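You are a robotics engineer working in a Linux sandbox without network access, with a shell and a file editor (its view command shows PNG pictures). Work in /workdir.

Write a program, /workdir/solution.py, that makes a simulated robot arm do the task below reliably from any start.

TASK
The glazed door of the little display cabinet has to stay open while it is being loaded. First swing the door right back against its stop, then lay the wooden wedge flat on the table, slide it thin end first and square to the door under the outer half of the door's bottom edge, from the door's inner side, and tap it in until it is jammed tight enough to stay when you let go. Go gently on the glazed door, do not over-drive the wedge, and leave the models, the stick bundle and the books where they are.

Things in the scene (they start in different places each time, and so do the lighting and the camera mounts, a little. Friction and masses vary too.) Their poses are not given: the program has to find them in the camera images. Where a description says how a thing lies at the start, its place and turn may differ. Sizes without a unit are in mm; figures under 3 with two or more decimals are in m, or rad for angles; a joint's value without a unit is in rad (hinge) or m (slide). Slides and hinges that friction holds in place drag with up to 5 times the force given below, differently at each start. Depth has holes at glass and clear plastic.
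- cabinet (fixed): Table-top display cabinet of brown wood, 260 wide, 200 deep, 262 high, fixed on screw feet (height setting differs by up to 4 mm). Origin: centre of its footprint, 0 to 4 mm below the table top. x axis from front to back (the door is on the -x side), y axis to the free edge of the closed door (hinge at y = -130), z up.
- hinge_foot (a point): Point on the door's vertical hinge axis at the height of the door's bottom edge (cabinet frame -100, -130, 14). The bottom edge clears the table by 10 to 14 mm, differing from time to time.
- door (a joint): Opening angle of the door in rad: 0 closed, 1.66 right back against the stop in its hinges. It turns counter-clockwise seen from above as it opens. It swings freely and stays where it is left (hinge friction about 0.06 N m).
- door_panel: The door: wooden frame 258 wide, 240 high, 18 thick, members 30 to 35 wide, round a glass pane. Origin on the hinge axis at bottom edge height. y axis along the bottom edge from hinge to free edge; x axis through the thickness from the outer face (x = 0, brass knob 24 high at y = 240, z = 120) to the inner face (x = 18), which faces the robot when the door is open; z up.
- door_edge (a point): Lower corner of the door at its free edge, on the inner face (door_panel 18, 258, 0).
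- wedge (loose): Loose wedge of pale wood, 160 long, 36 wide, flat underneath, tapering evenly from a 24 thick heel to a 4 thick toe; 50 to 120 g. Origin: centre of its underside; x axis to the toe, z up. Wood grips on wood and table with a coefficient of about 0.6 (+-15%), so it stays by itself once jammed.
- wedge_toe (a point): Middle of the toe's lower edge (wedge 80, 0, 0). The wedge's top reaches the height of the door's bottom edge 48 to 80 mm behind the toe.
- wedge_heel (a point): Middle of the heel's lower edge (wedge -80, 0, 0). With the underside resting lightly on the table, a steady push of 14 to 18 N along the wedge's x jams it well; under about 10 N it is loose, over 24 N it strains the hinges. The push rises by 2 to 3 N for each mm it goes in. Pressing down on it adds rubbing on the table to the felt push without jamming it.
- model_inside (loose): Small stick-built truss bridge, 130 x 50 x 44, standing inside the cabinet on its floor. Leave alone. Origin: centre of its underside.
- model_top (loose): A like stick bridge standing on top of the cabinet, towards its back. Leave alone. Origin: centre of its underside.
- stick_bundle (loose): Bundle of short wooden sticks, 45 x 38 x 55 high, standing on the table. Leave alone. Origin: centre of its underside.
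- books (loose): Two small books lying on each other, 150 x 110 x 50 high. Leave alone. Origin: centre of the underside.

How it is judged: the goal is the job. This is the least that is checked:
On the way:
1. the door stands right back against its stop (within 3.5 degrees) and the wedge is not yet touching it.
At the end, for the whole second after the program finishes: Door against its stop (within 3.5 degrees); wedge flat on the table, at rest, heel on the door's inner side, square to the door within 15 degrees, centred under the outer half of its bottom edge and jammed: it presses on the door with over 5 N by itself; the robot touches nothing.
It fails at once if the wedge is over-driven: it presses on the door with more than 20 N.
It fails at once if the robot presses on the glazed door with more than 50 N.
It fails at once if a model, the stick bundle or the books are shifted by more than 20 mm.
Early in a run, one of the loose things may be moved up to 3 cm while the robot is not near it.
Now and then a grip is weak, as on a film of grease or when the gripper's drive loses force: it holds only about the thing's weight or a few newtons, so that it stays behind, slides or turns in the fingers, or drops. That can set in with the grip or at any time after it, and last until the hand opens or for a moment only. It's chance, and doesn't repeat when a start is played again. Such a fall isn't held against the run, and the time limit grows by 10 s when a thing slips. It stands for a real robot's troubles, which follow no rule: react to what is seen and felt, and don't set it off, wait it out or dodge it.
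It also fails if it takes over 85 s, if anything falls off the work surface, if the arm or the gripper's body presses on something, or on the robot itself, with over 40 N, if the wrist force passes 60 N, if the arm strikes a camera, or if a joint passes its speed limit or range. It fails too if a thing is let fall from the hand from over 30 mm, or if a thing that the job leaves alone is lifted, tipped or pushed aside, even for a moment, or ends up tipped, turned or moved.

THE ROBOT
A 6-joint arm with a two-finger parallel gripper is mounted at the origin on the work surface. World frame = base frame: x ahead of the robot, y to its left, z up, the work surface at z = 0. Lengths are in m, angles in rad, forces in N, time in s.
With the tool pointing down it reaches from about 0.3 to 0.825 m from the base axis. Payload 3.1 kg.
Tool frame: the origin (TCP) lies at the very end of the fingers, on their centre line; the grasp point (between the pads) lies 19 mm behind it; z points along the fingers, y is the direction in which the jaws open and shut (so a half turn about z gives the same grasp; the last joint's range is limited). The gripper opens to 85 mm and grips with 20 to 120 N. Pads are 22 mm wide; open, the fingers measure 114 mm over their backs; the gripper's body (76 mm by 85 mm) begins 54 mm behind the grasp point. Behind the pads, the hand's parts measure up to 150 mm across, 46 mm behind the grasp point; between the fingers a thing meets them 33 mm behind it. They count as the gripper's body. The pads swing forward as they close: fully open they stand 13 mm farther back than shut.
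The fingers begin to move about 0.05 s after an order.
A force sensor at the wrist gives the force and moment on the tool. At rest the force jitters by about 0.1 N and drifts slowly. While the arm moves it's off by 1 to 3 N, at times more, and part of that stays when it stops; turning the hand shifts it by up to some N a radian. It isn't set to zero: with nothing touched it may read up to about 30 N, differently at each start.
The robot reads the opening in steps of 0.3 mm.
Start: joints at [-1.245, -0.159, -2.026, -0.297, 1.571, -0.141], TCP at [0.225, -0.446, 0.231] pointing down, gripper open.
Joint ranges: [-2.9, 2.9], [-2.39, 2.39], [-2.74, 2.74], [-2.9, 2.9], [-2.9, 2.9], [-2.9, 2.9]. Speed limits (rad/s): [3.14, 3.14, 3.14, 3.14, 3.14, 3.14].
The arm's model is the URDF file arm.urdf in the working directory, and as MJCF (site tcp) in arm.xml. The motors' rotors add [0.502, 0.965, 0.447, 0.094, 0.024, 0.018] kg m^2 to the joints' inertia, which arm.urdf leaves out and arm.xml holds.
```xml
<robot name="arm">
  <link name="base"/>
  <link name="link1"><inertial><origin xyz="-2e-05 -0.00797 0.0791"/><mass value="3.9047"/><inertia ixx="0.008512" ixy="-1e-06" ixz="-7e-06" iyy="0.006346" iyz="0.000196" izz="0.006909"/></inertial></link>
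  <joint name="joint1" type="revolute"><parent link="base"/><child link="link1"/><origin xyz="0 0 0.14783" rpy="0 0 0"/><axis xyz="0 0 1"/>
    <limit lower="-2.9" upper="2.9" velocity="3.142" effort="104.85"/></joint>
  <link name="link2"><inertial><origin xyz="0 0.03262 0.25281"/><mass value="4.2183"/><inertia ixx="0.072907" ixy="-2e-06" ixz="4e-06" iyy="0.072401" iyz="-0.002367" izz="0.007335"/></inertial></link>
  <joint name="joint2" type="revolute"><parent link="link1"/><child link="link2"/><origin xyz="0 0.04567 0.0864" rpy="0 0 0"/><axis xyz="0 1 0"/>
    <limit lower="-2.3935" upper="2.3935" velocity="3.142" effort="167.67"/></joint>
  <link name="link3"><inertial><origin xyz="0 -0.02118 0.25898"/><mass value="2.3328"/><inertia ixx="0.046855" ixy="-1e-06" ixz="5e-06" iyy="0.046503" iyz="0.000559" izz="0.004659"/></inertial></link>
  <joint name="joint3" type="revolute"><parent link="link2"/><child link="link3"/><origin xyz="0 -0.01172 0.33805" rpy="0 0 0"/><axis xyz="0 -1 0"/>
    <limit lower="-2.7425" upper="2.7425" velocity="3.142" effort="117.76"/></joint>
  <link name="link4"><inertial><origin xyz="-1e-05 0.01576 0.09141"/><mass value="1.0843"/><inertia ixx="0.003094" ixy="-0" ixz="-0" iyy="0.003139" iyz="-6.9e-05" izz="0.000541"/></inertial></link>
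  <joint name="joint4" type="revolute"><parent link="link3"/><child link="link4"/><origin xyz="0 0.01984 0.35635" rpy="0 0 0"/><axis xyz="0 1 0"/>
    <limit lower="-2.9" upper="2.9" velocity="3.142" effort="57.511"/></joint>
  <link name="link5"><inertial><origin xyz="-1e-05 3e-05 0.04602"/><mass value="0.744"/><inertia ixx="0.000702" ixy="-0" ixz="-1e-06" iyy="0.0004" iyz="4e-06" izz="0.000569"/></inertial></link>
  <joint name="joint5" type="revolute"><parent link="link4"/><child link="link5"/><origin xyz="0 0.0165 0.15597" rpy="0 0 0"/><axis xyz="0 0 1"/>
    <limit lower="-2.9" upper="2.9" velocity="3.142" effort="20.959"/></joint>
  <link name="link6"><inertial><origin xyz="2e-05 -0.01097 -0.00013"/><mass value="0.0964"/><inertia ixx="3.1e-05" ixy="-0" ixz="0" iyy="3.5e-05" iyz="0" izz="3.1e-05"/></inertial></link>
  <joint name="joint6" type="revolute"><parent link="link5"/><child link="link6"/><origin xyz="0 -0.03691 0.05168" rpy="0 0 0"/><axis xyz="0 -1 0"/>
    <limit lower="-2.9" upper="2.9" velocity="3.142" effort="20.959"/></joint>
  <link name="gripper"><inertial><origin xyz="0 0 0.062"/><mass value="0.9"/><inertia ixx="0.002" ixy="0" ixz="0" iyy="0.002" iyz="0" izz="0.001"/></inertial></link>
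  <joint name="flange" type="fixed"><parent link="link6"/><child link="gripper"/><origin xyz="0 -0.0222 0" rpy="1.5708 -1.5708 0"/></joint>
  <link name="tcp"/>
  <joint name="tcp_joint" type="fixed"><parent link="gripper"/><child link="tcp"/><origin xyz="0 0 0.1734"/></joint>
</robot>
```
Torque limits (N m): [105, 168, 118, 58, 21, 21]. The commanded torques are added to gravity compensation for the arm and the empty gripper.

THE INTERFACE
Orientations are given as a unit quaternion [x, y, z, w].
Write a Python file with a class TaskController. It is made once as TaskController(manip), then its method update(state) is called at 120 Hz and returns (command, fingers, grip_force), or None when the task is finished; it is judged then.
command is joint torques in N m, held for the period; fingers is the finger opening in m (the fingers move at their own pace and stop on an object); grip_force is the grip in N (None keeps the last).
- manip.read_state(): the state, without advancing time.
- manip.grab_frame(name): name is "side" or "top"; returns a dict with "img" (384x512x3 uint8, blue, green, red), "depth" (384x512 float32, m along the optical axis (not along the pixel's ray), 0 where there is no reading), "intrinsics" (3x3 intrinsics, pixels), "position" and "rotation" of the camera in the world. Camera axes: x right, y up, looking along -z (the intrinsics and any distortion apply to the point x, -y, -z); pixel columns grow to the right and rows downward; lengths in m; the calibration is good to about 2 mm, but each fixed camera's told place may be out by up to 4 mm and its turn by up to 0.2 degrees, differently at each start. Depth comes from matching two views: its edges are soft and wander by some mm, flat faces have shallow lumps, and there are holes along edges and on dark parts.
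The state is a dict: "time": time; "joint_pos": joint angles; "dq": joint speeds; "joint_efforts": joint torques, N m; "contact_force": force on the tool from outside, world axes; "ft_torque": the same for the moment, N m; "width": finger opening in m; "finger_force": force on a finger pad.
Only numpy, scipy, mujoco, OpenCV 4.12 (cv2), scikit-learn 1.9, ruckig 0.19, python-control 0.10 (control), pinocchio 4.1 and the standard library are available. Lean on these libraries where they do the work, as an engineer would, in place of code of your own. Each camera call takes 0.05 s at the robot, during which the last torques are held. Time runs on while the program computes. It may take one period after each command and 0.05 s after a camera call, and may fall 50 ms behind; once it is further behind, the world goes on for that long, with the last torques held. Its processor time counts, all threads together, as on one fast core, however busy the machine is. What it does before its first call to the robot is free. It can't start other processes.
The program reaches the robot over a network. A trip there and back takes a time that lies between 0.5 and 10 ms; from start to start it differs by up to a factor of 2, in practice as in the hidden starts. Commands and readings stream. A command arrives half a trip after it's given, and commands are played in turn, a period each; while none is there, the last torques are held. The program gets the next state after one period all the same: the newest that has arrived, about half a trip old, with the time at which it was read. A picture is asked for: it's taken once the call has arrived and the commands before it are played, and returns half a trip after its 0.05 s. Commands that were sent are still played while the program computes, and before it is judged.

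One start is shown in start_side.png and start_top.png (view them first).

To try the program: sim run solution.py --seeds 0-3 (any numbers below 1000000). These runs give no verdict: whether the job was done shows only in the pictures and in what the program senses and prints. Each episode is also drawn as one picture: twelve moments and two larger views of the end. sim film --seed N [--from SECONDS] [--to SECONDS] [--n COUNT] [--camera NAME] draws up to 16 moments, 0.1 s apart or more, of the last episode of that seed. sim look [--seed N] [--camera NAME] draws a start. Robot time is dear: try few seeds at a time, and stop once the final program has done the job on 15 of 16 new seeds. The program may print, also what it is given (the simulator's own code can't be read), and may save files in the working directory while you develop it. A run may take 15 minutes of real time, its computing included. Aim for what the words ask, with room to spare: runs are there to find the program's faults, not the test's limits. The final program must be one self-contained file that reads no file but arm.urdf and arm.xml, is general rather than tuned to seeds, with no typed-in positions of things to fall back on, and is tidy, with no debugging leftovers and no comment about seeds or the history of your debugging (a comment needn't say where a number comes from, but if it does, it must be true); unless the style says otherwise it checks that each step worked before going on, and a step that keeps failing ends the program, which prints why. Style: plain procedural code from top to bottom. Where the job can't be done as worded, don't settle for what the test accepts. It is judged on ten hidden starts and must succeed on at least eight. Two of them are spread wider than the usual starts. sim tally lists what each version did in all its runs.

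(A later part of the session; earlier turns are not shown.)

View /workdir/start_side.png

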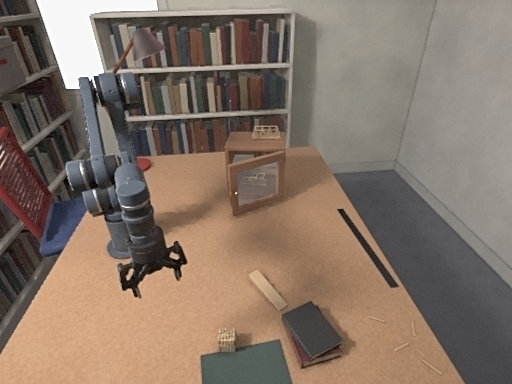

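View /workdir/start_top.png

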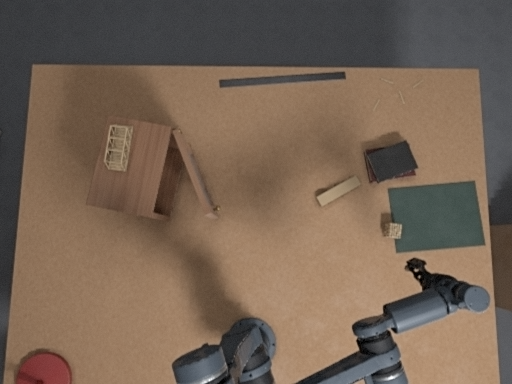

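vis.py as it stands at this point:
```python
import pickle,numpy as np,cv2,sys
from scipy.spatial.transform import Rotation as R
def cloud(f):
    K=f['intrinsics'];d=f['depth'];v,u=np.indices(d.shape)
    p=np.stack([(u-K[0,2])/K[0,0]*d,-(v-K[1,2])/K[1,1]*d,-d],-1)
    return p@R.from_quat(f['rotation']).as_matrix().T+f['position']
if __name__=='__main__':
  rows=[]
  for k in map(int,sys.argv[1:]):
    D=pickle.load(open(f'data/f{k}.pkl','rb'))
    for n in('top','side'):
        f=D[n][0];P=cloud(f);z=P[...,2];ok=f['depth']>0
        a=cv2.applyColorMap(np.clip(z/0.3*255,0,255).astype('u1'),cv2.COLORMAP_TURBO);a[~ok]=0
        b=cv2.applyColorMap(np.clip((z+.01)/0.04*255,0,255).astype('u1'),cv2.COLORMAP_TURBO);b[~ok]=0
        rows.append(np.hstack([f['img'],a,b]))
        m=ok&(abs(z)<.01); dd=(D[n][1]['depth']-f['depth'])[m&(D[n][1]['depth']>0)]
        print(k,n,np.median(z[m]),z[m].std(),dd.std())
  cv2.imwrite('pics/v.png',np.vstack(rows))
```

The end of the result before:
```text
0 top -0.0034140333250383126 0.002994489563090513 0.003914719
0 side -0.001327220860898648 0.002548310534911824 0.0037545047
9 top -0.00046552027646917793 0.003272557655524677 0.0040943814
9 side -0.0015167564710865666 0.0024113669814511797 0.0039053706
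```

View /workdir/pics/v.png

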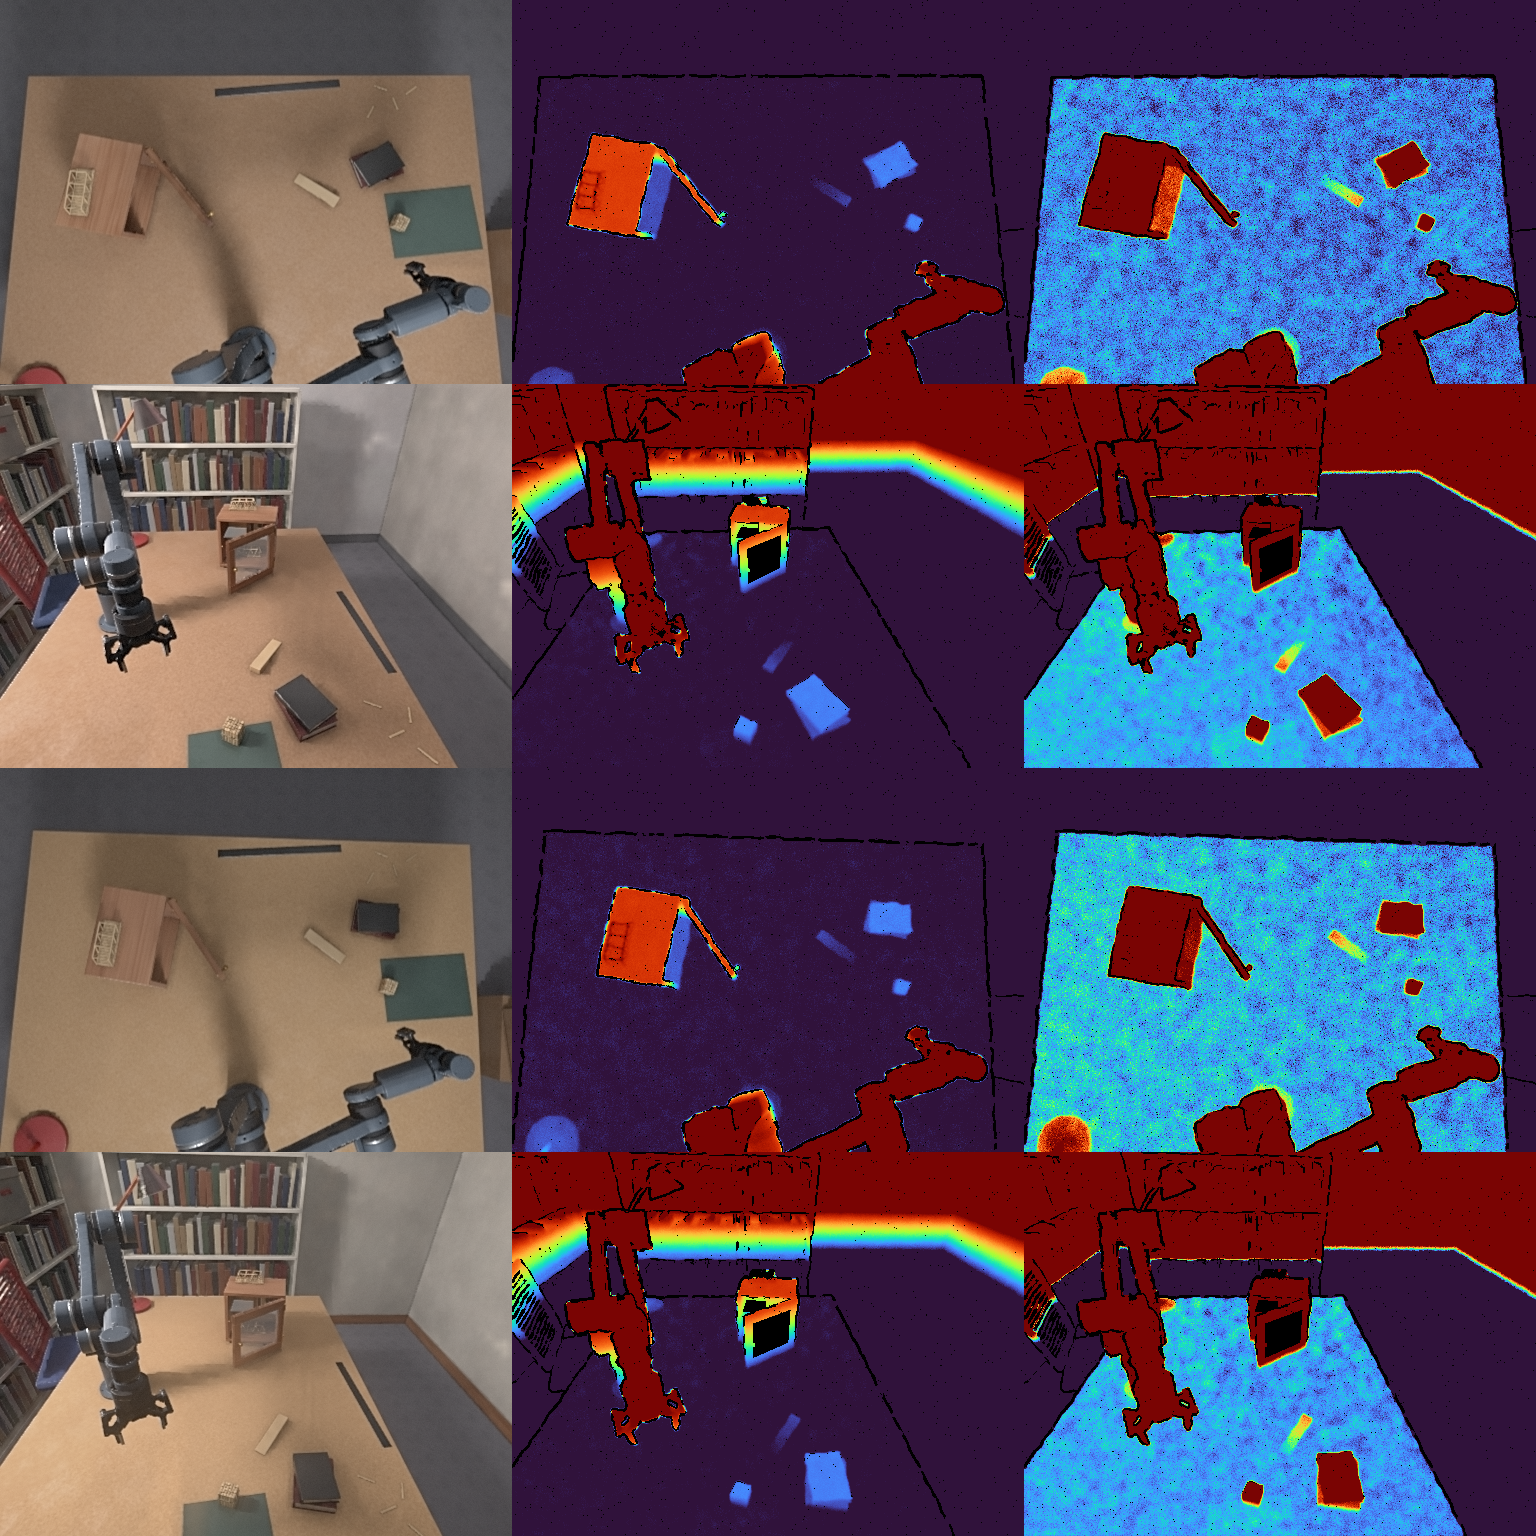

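```bash
cd /workdir; ls -la data; cat > ortho.py <<'E'
import pickle,numpy as np,cv2,glob
from vis import cloud
T=[]
for fn in sorted(glob.glob('data/f*.pkl')):
    D=pickle.load(open(fn,'rb'));print(fn,D['top'][0]['position'])
    im=np.zeros((400,640,3),'u1')
    P=np.vstack([cloud(f)[f['depth']>0] for n in('top','side') for f in D[n]])
    P=P[(P[:,2]>.008)&(P[:,2]<.33)];P=P[np.argsort(P[:,2])]
    r=((0.95-P[:,0])/.002).astype(int);c=((0.7-P[:,1])/.002).astype(int);ok=(r>=0)&(r<400)&(c>=0)&(c<640)
    col=cv2.applyColorMap(np.clip(np.sqrt(P[:,2]/.33)*255,0,255).astype('u1')[:,None],cv2.COLORMAP_TURBO)[:,0]
    im[r[ok],c[ok]]=col[ok]
    im[25::50,::3]=90;im[::3,::50]=90
    cv2.putText(im,fn,(5,20),0,.6,(255,255,255))
    T.append(im)
while len(T)%3:T.append(T[0]*0)
cv2.imwrite('pics/v.png',np.vstack([np.hstack(T[i:i+3]) for i in range(0,len(T),3)]))
E
python3 ortho.py
```

View /workdir/pics/v.png

```text
total 96824
drwxr-xr-x 2 agent agent    4096 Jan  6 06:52 .
drwxr-xr-x 4 agent agent    4096 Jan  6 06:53 ..
-rw-r--r-- 1 agent agent 8260228 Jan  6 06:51 f0.pkl
-rw-r--r-- 1 agent agent 8260228 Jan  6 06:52 f1.pkl
-rw-r--r-- 1 agent agent 8260228 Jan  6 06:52 f10.pkl
-rw-r--r-- 1 agent agent 8260228 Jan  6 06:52 f11.pkl
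-rw-r--r-- 1 agent agent 8260228 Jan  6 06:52 f2.pkl
-rw-r--r-- 1 agent agent 8260228 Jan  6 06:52 f3.pkl
-rw-r--r-- 1 agent agent 8260228 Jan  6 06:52 f4.pkl
-rw-r--r-- 1 agent agent 8260228 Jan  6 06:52 f5.pkl
-rw-r--r-- 1 agent agent 8260228 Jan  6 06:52 f6.pkl
-rw-r--r-- 1 agent agent 8260228 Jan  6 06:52 f7.pkl
-rw-r--r-- 1 agent agent 8260228 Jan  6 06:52 f8.pkl
-rw-r--r-- 1 agent agent 8260228 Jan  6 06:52 f9.pkl
data/f0.pkl [0.32458575 0.0019809  1.29047683]
data/f1.pkl [0.30866441 0.0114798  1.31377656]
data/f10.pkl [0.31761456 0.01063937 1.31683033]
data/f11.pkl [0.31656711 0.00434907 1.3228599 ]
data/f2.pkl [0.3181779  0.02891078 1.31842114]
data/f3.pkl [0.33249183 0.01278749 1.31753138]
data/f4.pkl [ 3.10802397e-01 -5.57154836e-04  1.31572081e+00]
data/f5.pkl [ 0.34715419 -0.00307374  1.3047285 ]
data/f6.pkl [0.31939555 0.02337699 1.30382001]
data/f7.pkl [0.33898635 0.02154097 1.30847435]
data/f8.pkl [0.30826251 0.00368164 1.29601785]
data/f9.pkl [0.34524195 0.00579279 1.32185868]
```

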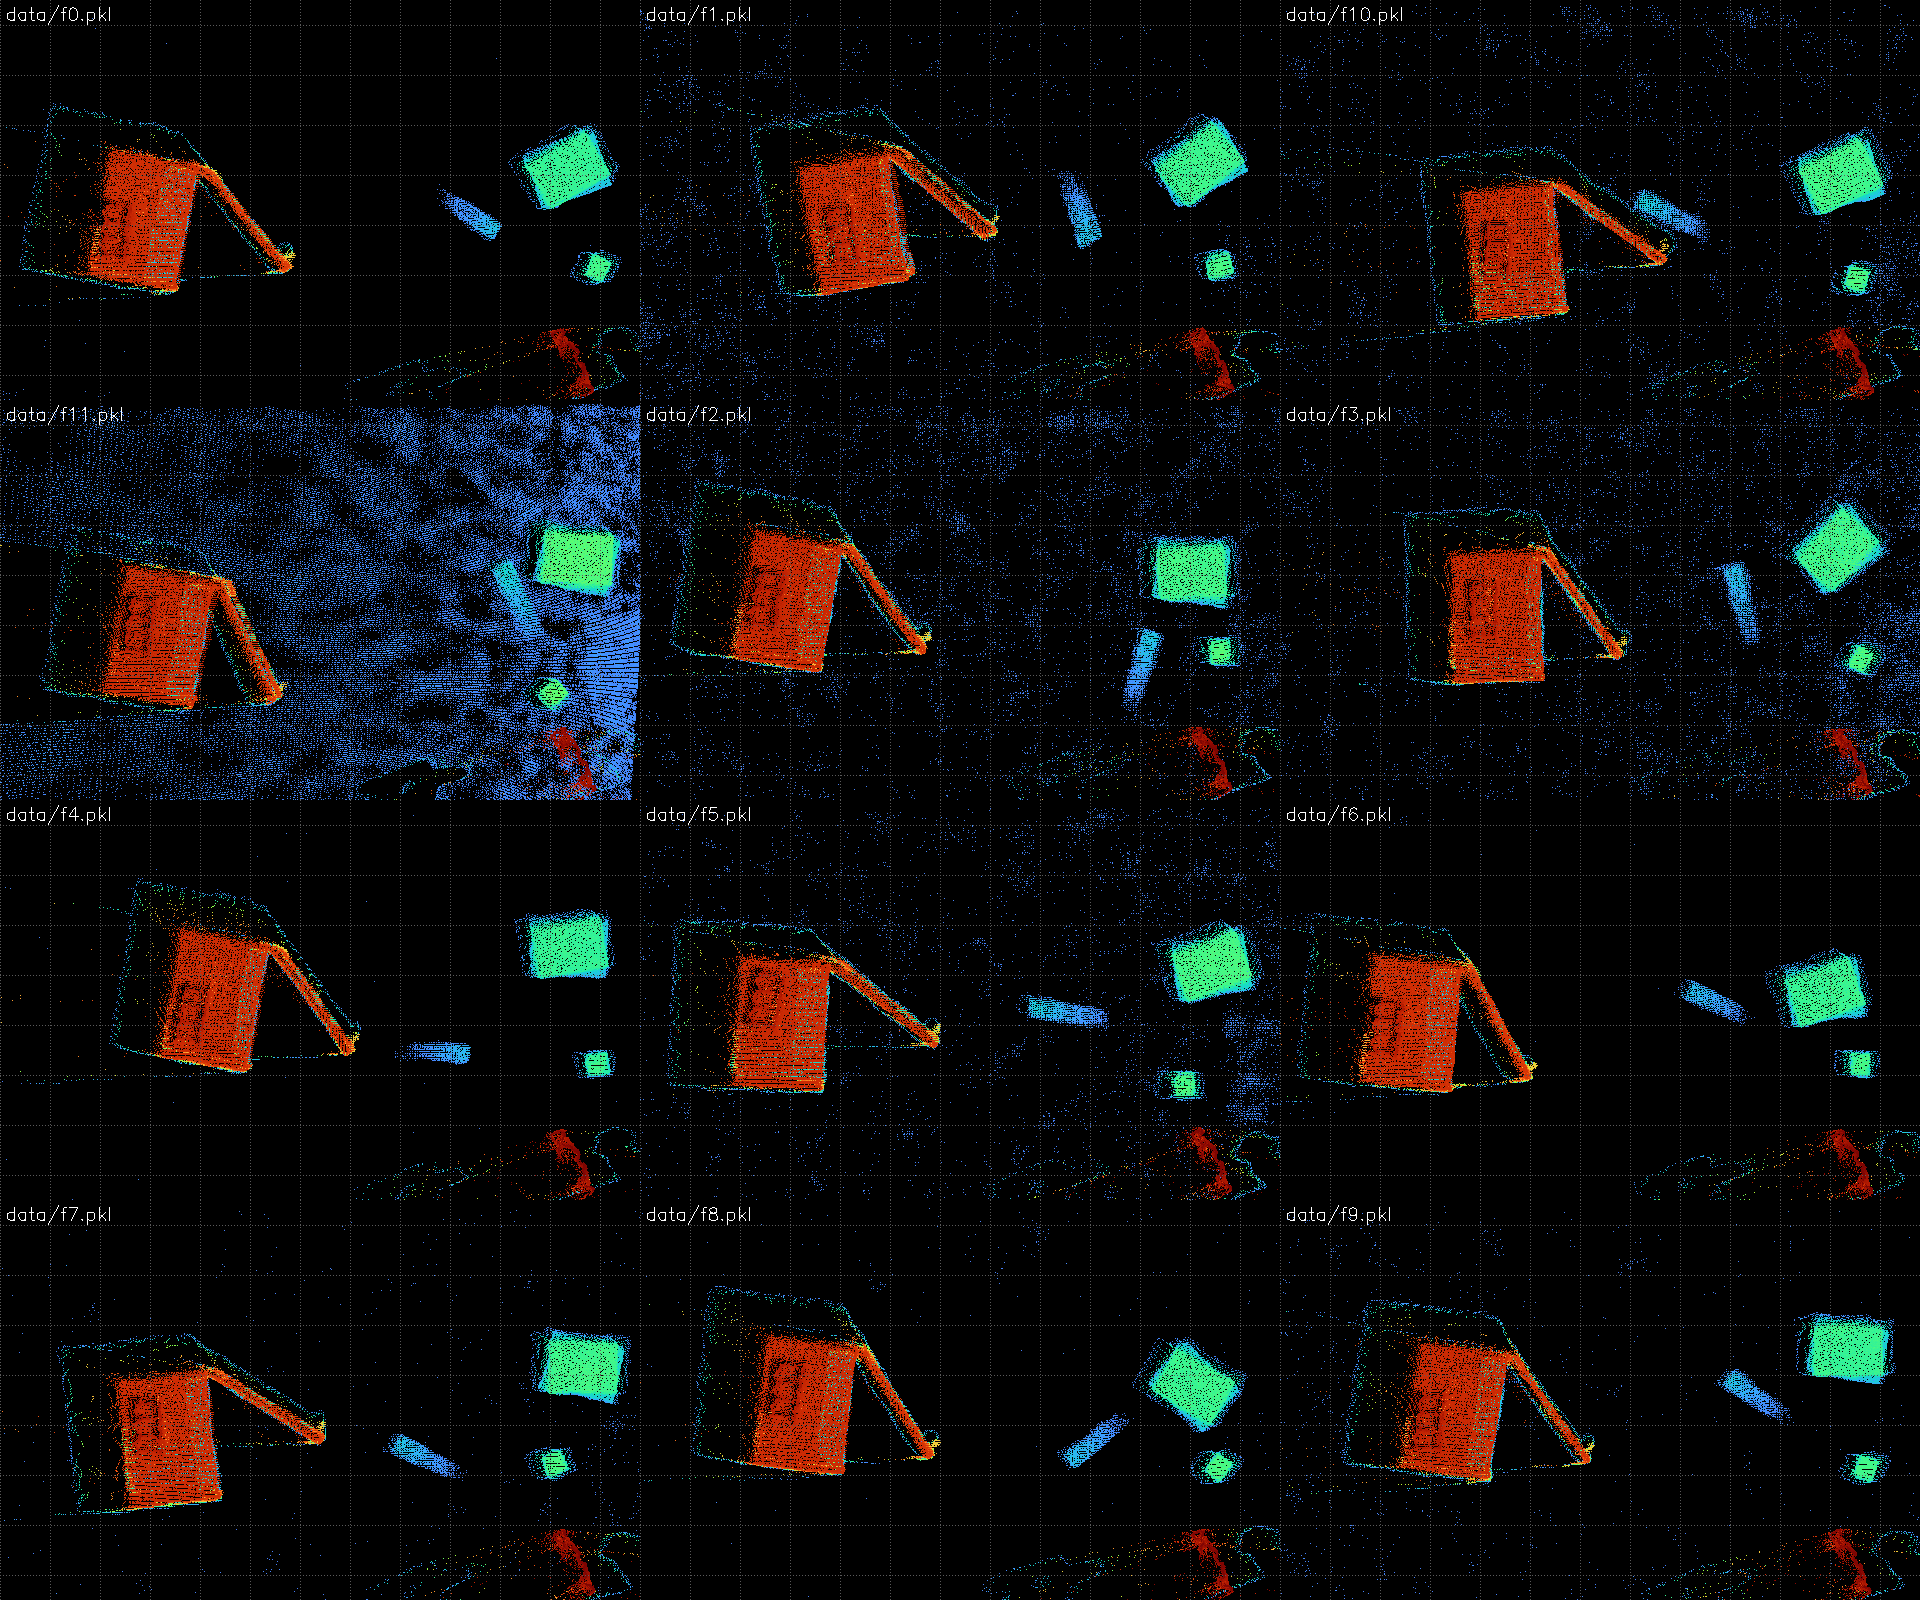

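```bash
cd /workdir; cat > geo.py <<'E'
import pickle,numpy as np,cv2,mujoco
from vis import cloud
m=mujoco.MjModel.from_xml_path('arm.xml');d=mujoco.MjData(m)
np.set_printoptions(precision=3,suppress=True)
ims=[np.zeros((700,900,3),'u1') for _ in range(3)]
for k in range(0,11):
  D=pickle.load(open(f'data/f{k}.pkl','rb'));d.qpos[:]=D['state']['joint_pos'];mujoco.mj_forward(m,d)
  q1=d.qpos[0];c,s=np.cos(q1),np.sin(q1);Rz=np.array([[c,-s,0],[s,c,0],[0,0,1]])
  for n,col in(('top',(0,255,0)),('side',(0,128,255))):
    f=D[n][0];P=cloud(f)[f['depth']>0]@Rz
    P=P[(abs(P[:,1]-.05)<.2)&(P[:,0]>-.15)&(P[:,0]<.7)&(P[:,2]>.1)&(P[:,2]<.75)]
    for im,(u,v) in zip(ims,((P[:,0]+.15,.75-P[:,2]),(P[:,0]+.15,.35-P[:,1]),(P[:,1]+.4,.75-P[:,2]))):
        ok=P[:,0]>.4 if im is ims[2] else P[:,0]>-1
        im[(v[ok]*1000).astype(int),(u[ok]*1000).astype(int)]=col
J=np.vstack([d.xpos[1:],d.site_xpos])@Rz;print(J,d.site_xmat.reshape(3,3),d.qpos)
for p in J:
  for im,(u,v) in zip(ims,((p[0]+.15,.75-p[2]),(p[0]+.15,.35-p[1]),(p[1]+.4,.75-p[2]))): cv2.circle(im,(int(u*1000),int(v*1000)),4,(255,255,255),-1)
for im in ims: im[::50,::4]=120;im[::4,::50]=120
cv2.imwrite('pics/v.png',np.vstack([np.hstack([ims[0],ims[2][:,250:650]]),np.hstack([ims[1],ims[2][:,:400]*0])[150:500]]))
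d.qpos[:]=[0,0.3,-1.5,-0.23,1.571,0];mujoco.mj_forward(m,d);print(d.site_xpos,d.site_xmat.reshape(3,3))
E
python3 geo.py
```

View /workdir/pics/v.png

```text
[[ 0.     0.     0.148]
 [-0.     0.046  0.234]
 [-0.051  0.034  0.568]
 [ 0.288  0.054  0.46 ]
 [ 0.444  0.07   0.456]
 [ 0.495  0.07   0.418]
 [ 0.494  0.07   0.396]
 [ 0.491  0.071  0.223]] [[ 0.45  -0.893 -0.005]
 [-0.893 -0.45   0.02 ]
 [-0.02  -0.005 -1.   ]] [-1.245 -0.153 -2.033 -0.289  1.573 -0.141]
[[0.655 0.07  0.244]] [[ 1.    -0.     0.001]
 [-0.    -1.     0.   ]
 [ 0.001 -0.    -1.   ]]
```

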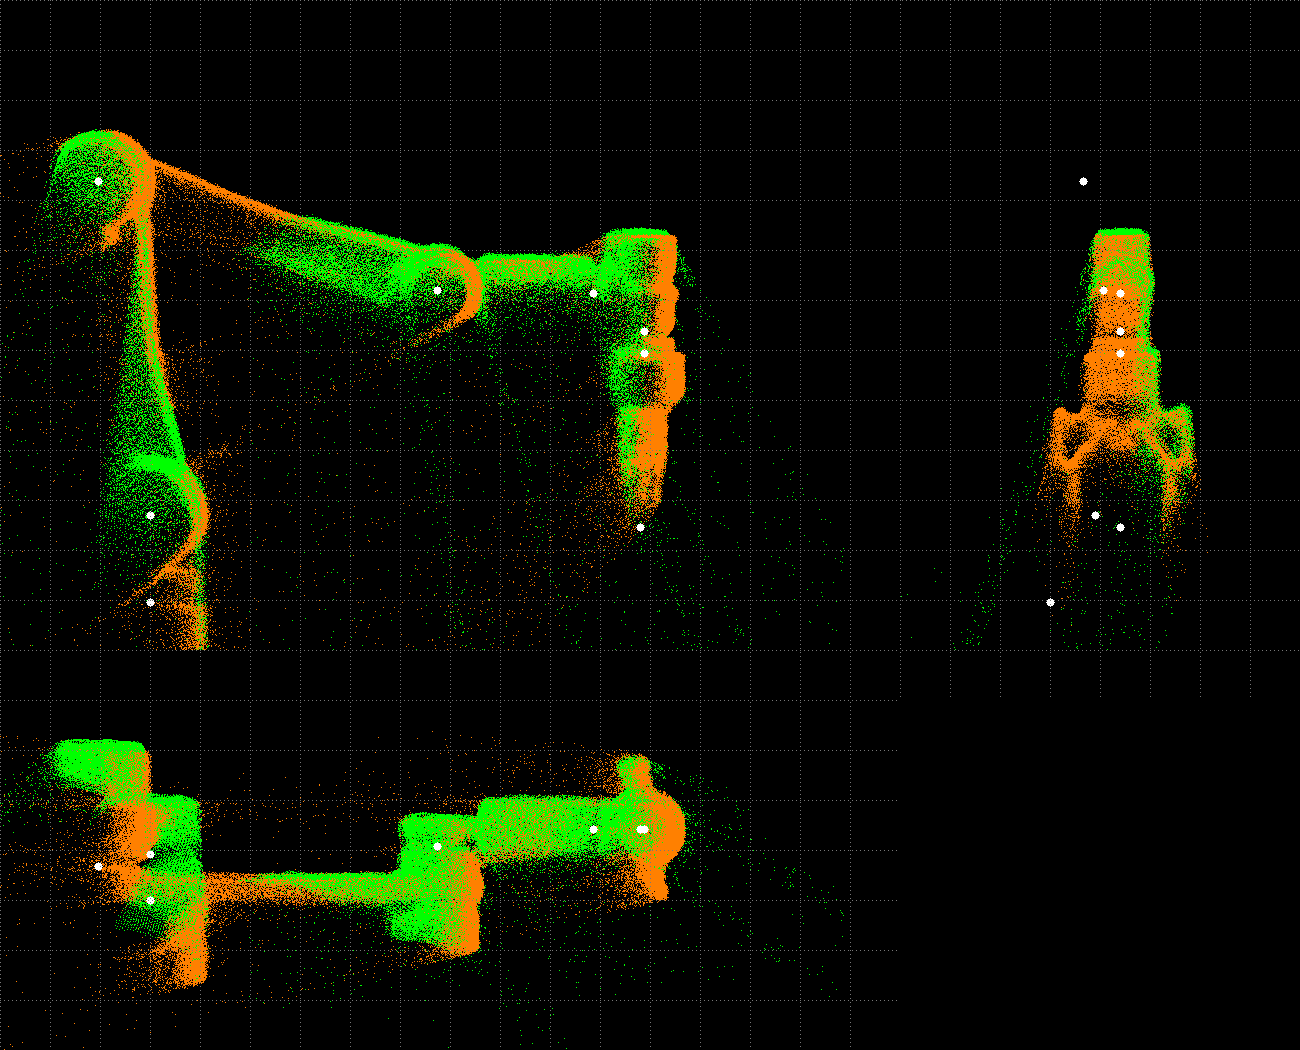

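```bash
cd /workdir; cat > part1.py <<'E'
"""Swing the display cabinet's door against its stop and jam the wedge under it.

The tool points straight down throughout, so a tool pose is (x, y, z, yaw), with yaw the heading of
the tool's x axis. The job is written as generators that yield one command per control period.
"""
from types import SimpleNamespace

import cv2
import mujoco
import numpy as np
from ruckig import InputParameter, Ruckig, Trajectory
from scipy import ndimage
from scipy.optimize import least_squares
from scipy.spatial.transform import Rotation
from scipy.special import expit

cv2.setNumThreads(1)

# Cabinet and door, measured from the hinge axis
CABINET_WIDTH, CABINET_DEPTH, CABINET_HEIGHT = 0.260, 0.200, 0.262
DOOR_WIDTH, DOOR_THICKNESS, DOOR_TOP, DOOR_STOP = 0.258, 0.018, 0.254, 1.66
KNOB_RADIUS, KNOB_HEIGHT = 0.240, 0.024
MODEL_TOP = 0.31

# Wedge
WEDGE_LENGTH, WEDGE_WIDTH, HEEL_HEIGHT, TOE_HEIGHT = 0.160, 0.036, 0.024, 0.004

# Map of the table within the arm's reach
CELL = 0.004
MAP_ORIGIN = np.array([0.10, -0.70])
MAP_SHAPE = (200, 360)
CELLS = MAP_ORIGIN + CELL * (np.stack(np.indices(MAP_SHAPE), -1) + 0.5)


class JobFailed(Exception):
    """A step cannot be done; the message says why."""


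# ---------------------------------------------------------------- plane geometry

def unit(angle):
    return np.stack([np.cos(angle), np.sin(angle)], -1)


def wrap(angle):
    return (angle + np.pi) % (2 * np.pi) - np.pi


def to_local(xy, origin, yaw):
    """Coordinates (along yaw, to the left of it) of points, seen from an origin."""
    offset = xy[..., :2] - origin[:2]
    return offset @ unit(yaw), offset @ unit(yaw + np.pi / 2)


def box_distance(x, y, x_range, y_range):
    """Signed distance to an axis-aligned rectangle."""
    dx = np.maximum(x_range[0] - x, x - x_range[1])
    dy = np.maximum(y_range[0] - y, y - y_range[1])
    return np.hypot(np.maximum(dx, 0), np.maximum(dy, 0)) + np.minimum(np.maximum(dx, dy), 0)


def door_point(cabinet, angle, x, y):
    """World place of a point of the door panel's frame."""
    yaw = cabinet.yaw + angle
    return cabinet.hinge + x * unit(yaw) + y * unit(yaw + np.pi / 2)


def door_distance(xy, cabinet, angle):
    x, y = to_local(xy, cabinet.hinge, cabinet.yaw + angle)
    return box_distance(x, y, (0, DOOR_THICKNESS), (0, DOOR_WIDTH))


def carcass_distance(xy, cabinet):
    x, y = to_local(xy, cabinet.hinge, cabinet.yaw)
    return box_distance(x, y, (DOOR_THICKNESS, CABINET_DEPTH), (0, CABINET_WIDTH))


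def wedge_distance(xy, wedge):
    x, y = to_local(xy, wedge, wedge[2])
    return box_distance(x, y, (-WEDGE_LENGTH / 2, WEDGE_LENGTH / 2), (-WEDGE_WIDTH / 2, WEDGE_WIDTH / 2))


def cell_index(xy):
    index = np.floor((xy[..., :2] - MAP_ORIGIN) / CELL).astype(int)
    return np.clip(index[..., 0], 0, MAP_SHAPE[0] - 1), np.clip(index[..., 1], 0, MAP_SHAPE[1] - 1)


def rasterize(points, weights=None):
    """Number of points, or sum of their weights, in each cell of the map."""
    flat = np.ravel_multi_index(cell_index(points), MAP_SHAPE)
    return np.bincount(flat, weights, np.prod(MAP_SHAPE)).reshape(MAP_SHAPE).astype(float)


# ---------------------------------------------------------------- vision

def table_points(frames):
    """Points over the mapped table from one camera's frames, levelled so that the table is z = 0."""
    depths = np.array([frame["depth"] for frame in frames])
    count = (depths > 0).sum(0)
    depth = (depths.sum(0) / np.maximum(count, 1)).astype(np.float32)
    kernel = np.ones((3, 3), np.uint8)
    step = cv2.dilate(depth, kernel) - cv2.erode(np.where(count > 0, depth, np.float32(9)), kernel)
    row, col = np.nonzero((count > 0) & (step < 0.06) & (depth < 2.0))
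    k, eye = frames[0]["intrinsics"], frames[0]["position"]
    rays = np.column_stack([(col - k[0, 2]) / k[0, 0], (k[1, 2] - row) / k[1, 1], -np.ones(len(row))])
    points = eye + depth[row, col, None] * rays @ Rotation.from_quat(frames[0]["rotation"]).as_matrix().T
    inside = np.abs(points[:, :2] - CELLS.mean((0, 1))) < CELL * np.array(MAP_SHAPE) / 2
    points = points[inside.all(1) & (points[:, 2] > -0.03) & (points[:, 2] < 0.35)]

    sample = points[::7]
    design = np.column_stack([sample[:, :2], np.ones(len(sample))])
    plane = np.array([0.0, 0.0, np.median(sample[:, 2])])
    for band in (0.012, 0.006, 0.004):
        flat = np.abs(sample[:, 2] - design @ plane) < band
        plane = np.linalg.lstsq(design[flat], sample[flat, 2], rcond=None)[0]
    level = Rotation.from_rotvec([-plane[1], plane[0], 0.0]).as_matrix()
    points = eye + (points - eye) @ level.T
    points[:, 2] -= plane @ [eye[0], eye[1], 1.0]
    return points


def find_cabinet(top):
    """Hinge place and heading of the cabinet, from the outline of its top and the side its door is on."""
    high = top[(top[:, 2] > DOOR_TOP - 0.015) & (top[:, 2] < MODEL_TOP + 0.01)]
    mask = cv2.morphologyEx(np.uint8(rasterize(high) > 0), cv2.MORPH_CLOSE, np.ones((3, 3), np.uint8))
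    mask = np.uint8(ndimage.binary_fill_holes(mask))
    body = cv2.morphologyEx(mask, cv2.MORPH_OPEN, cv2.getStructuringElement(cv2.MORPH_ELLIPSE, (15, 15)))
    contours = cv2.findContours(body, cv2.RETR_EXTERNAL, cv2.CHAIN_APPROX_NONE)[0]
    if not contours:
        return None
    contour = max(contours, key=cv2.contourArea)[:, 0]
    outline = CELLS[contour[:, 1], contour[:, 0]]
    centre, size, turn = cv2.minAreaRect(outline.astype(np.float32))
    yaw = np.radians(turn) + (np.pi / 2 if size[0] > size[1] else 0.0)

    def misfit(p):
        return box_distance(*to_local(outline, p, p[2]), (-p[3], p[3]), (-p[4], p[4]))

    fit = least_squares(misfit, [*centre, yaw, min(size) / 2, max(size) / 2], loss="cauchy", f_scale=0.002).x
    if abs(2 * fit[4] - CABINET_WIDTH) > 0.03 or abs(2 * fit[3] - CABINET_DEPTH) > 0.04:
        return None
    options = []
    for yaw in (fit[2], fit[2] + np.pi):
        front = fit[:2] - (CABINET_DEPTH + DOOR_THICKNESS) / 2 * unit(yaw)
        cabinet = SimpleNamespace(hinge=front - CABINET_WIDTH / 2 * unit(yaw + np.pi / 2), yaw=wrap(yaw), fit=fit)
        options.append((len(door_top_angles(top, cabinet)), cabinet))
    return max(options, key=lambda option: option[0])[1]


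def door_top_angles(top, cabinet):
    """The opening angle implied by each point that may lie on the door's top edge."""
    edge = top[np.abs(top[:, 2] - DOOR_TOP) < 0.015]
    x, y = to_local(edge, cabinet.hinge, cabinet.yaw)
    radius = np.hypot(x, y)
    angle = np.arctan2(-x, y) + np.arctan2(DOOR_THICKNESS / 2, radius)
    return angle[(radius > 0.12) & (radius < DOOR_WIDTH) & (angle > 0.08) & (angle < DOOR_STOP + 0.3)]


def find_door(top, cabinet):
    angles = door_top_angles(top, cabinet)
    return float(np.median(angles)) if len(angles) > 30 else None


def wedge_height(points, wedge):
    """Height of the wedge over each point, with edges as soft as the cameras see them."""
    x, _ = to_local(points, wedge, wedge[2])
    height = (HEEL_HEIGHT + TOE_HEIGHT) / 2 - (HEEL_HEIGHT - TOE_HEIGHT) * x / WEDGE_LENGTH
    return height * expit(-wedge_distance(points, wedge) / 0.002)


def height_map(points):
    weight = cv2.GaussianBlur(rasterize(points), (0, 0), 0.8)
    return cv2.GaussianBlur(rasterize(points, points[:, 2]), (0, 0), 0.8) / np.maximum(weight, 0.05)


def find_wedge(points):
    """Pose (x, y, yaw) of the low blob that best fits a wedge lying flat, or None."""
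    heights = height_map(points)
    tall = ndimage.binary_dilation(heights > HEEL_HEIGHT + 0.010, iterations=4)
    labels, _ = ndimage.label((heights > 0.008) & ~tall)
    points = points[~tall[cell_index(points)]]
    best, best_score = None, 0.6
    for label in np.flatnonzero(np.bincount(labels.ravel()) * CELL ** 2 > 0.0012)[1:]:
        blob = labels == label
        xy, height = CELLS[blob], heights[blob]
        if np.percentile(height, 90) < 0.014:
            continue
        centre = xy.mean(0)
        axis = np.linalg.eigh(np.cov(xy.T))[1][:, 1]
        near = points[np.linalg.norm(points[:, :2] - centre, axis=1) < 0.13]
        for direction in (axis, -axis):
            heel = ((xy - centre) @ direction).min()
            guess = np.array([*(centre + (heel + WEDGE_LENGTH / 2) * direction), np.arctan2(*direction[::-1])])
            patch = near[wedge_distance(near, guess) < 0.02]
            fit = least_squares(lambda p: wedge_height(patch, p) - patch[:, 2], guess, loss="soft_l1",
                                f_scale=0.003, x_scale=[1, 1, 15], max_nfev=15)
            score = 1 - np.sum(fit.fun ** 2) / np.sum(patch[:, 2] ** 2)
            if DEBUG: print('   cand',fit.x.round(4),round(score,3),len(patch))
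            if score > best_score:
                best, best_score = fit.x, score
    return best


def find_clutter(points, wedge):
    """Distance from each cell of the map to the nearest low thing other than the wedge."""
    mask = (height_map(points) > 0.018) & (wedge_distance(CELLS, wedge) > 0.012)
    mask = ndimage.binary_opening(mask, np.ones((4, 4)))
    return CELL * ndimage.distance_transform_edt(~mask) if mask.any() else np.ones(MAP_SHAPE)
DEBUG=0
E
cat > t1.py <<'E'
import pickle,time,glob
import part1
from part1 import *
np.set_printoptions(precision=4,suppress=True)
T=[]
for k in range(12):
    D=pickle.load(open(f'data/f{k}.pkl','rb'));t=time.process_time()
    top,side=table_points(D['top']),table_points(D['side']);t1=time.process_time()
    c=find_cabinet(top);a=find_door(top,c);t2=time.process_time()
    def free(P): return P[(door_distance(P,c,a)>.012)&(carcass_distance(P,c)>.02)&(P[:,2]<.09)]
    P=free(np.vstack([top,side]));part1.DEBUG=1;w=find_wedge(P);part1.DEBUG=0;cl=find_clutter(free(top),w);t3=time.process_time()
    wt,ws=find_wedge(free(top)),find_wedge(free(side))
    s=side[(side[:,2]>.02)&(side[:,2]<.24)&(door_distance(side,c,a)<.02)];x,y=to_local(s,c.hinge,c.yaw+a);m=(y>.06)&(y<.23)
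    print(k,c.hinge,round(c.yaw,3),2*c.fit[3:],'door',round(a,3),'sideface',np.polyfit(y[m]-.15,x[m],1),'w',w,'t-s',None if wt is None or ws is None else wt-ws,np.diff([t,t1,t2,t3]))
    im=cv2.applyColorMap(np.uint8(np.clip(np.sqrt(np.clip(height_map(top),0,1)/.3)*255,0,255)),cv2.COLORMAP_TURBO)
    im=cv2.resize(im,None,fx=2,fy=2,interpolation=0);C=cv2.resize(CELLS,None,fx=2,fy=2)
    for d in (door_distance(C,c,a),carcass_distance(C,c),wedge_distance(C,w),cv2.resize(cl,None,fx=2,fy=2)-.003): im[abs(d)<.0011]=255
    T.append(im[::-1,::-1][:,40:680])
cv2.imwrite('pics/v.png',np.vstack([np.hstack(T[i:i+3]) for i in range(0,len(T),3)]))
E
OMP_NUM_THREADS=1 python3 t1.py
```

View /workdir/pics/v.png

```text
   cand [ 0.5318 -0.2273  0.9831] 0.928 2289
   cand [ 0.5107 -0.2591 -2.1465] 0.648 2370
0 [0.6189 0.2837] 1.384 [0.1759 0.2517] door 0.869 sideface [-0.0076  0.0005] w [ 0.5318 -0.2273  0.9831] t-s [-0.0006 -0.0044  0.0011] [0.1033 0.0264 0.1478]
   cand [ 0.4997 -0.1916 -2.8179] 0.642 2173
   cand [ 0.5457 -0.1763  0.3265] 0.875 2109
1 [0.6524 0.1884] 1.752 [0.1732 0.2534] door 0.664 sideface [ 0.0017 -0.0098] w [ 0.5457 -0.1763  0.3265] t-s [-0.0073  0.0029 -0.0063] [0.054  0.0196 0.1323]
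   cand [ 0.4083 -0.2987  2.8669] 0.861 2457
   cand [ 0.4396 -0.3082 -0.3322] 0.597 2465
2 [0.6556 0.2775] 1.402 [0.1776 0.2515] door 0.797 sideface [-0.0101  0.0008] w [ 0.4083 -0.2987  2.8669] t-s [-0.0034 -0.0055 -0.0285] [0.0502 0.0195 0.1064]
   cand [ 0.5403 -0.2194 -2.8693] 0.846 2262
   cand [ 0.5708 -0.2113  0.2325] 0.605 2237
3 [0.6466 0.1618] 1.575 [0.176  0.2527] door 0.611 sideface [-0.003   0.0023] w [ 0.5403 -0.2194 -2.8693] t-s [-0.0048 -0.0079 -0.0364] [0.0678 0.0175 0.0979]
   cand [ 0.4482 -0.1564  1.5192] 0.922 2071
   cand [ 0.4465 -0.192  -1.6239] 0.635 2140
4 [0.6584 0.1439] 1.4 [0.1752 0.2507] door 0.794 sideface [ 0.0046 -0.0036] w [ 0.4482 -0.1564  1.5192] t-s [-0.0008  0.0008 -0.0122] [0.0465 0.0144 0.1064]
   cand [ 0.5274 -0.1241  1.4186] 0.663 2045
   cand [ 0.5224 -0.1577 -1.7301] 0.934 2109
5 [0.6268 0.3072] 1.53 [0.1763 0.2488] door 0.936 sideface [-0.0013 -0.0039] w [ 0.5224 -0.1577 -1.7301] t-s [-0.0028 -0.0026 -0.0028] [0.0607 0.0178 0.0929]
   cand [ 0.555  -0.1523  1.098 ] 0.694 2074
   cand [ 0.5369 -0.1876 -2.0352] 0.936 2148
   cand [0.6435 0.6324 3.0406] 0.422 550
   cand [ 0.6552  0.6316 -0.0001] 0.526 851
6 [0.6243 0.3183] 1.482 [0.1812 0.2496] door 0.595 sideface [0.0021 0.005 ] w [ 0.5369 -0.1876 -2.0352] t-s [-0.0001 -0.0039 -0.0109] [0.0622 0.0196 0.1715]
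   cand [ 0.4484 -0.1207  1.1078] 0.683 2054
   cand [ 0.4294 -0.1607 -2.0331] 0.922 2116
7 [0.6119 0.273 ] 1.671 [0.1774 0.252 ] door 0.907 sideface [-0.0198 -0.0034] w [ 0.4294 -0.1607 -2.0331] t-s [-0.0004 -0.0036  0.0528] [0.0612 0.0178 0.0958]
   cand [ 0.4507 -0.1889  2.2951] 0.661 2196
   cand [ 0.4758 -0.219  -0.8812] 0.913 2232
8 [0.6534 0.2489] 1.45 [0.1782 0.2572] door 0.684 sideface [-0.0145  0.0012] w [ 0.4758 -0.219  -0.8812] t-s [-0.0032 -0.0012  0.0168] [0.0746 0.0218 0.1469]
   cand [ 0.5716 -0.231   0.9653] 0.616 2230
   cand [ 0.5506 -0.2627 -2.1664] 0.889 2305
9 [0.6421 0.2222] 1.416 [0.1754 0.2521] door 0.772 sideface [0.0041 0.0089] w [ 0.5506 -0.2627 -2.1664] t-s [-0.0021 -0.0117 -0.0142] [0.075  0.0167 0.1012]
   cand [ 0.5342 -0.0545  1.1082] 0.665 1774
   cand [ 0.517  -0.0886 -2.0488] 0.905 1876
10 [0.5893 0.1396] 1.67 [0.1748 0.2544] door 0.826 sideface [-0.0287  0.    ] w [ 0.517  -0.0886 -2.0488] t-s [0.0036 0.0011 0.0041] [0.049  0.0184 0.087 ]
   cand [ 0.5514 -0.3336 -2.721 ] 0.891 2443
   cand [ 0.5837 -0.3206  0.3709] 0.632 2399
11 [0.5902 0.257 ] 1.399 [0.1795 0.2501] door 0.619 sideface [ 0.02   -0.0084] w [ 0.5514 -0.3336 -2.721 ] t-s [-0.0036  0.0055 -0.0442] [0.0486 0.0152 0.0906]
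```

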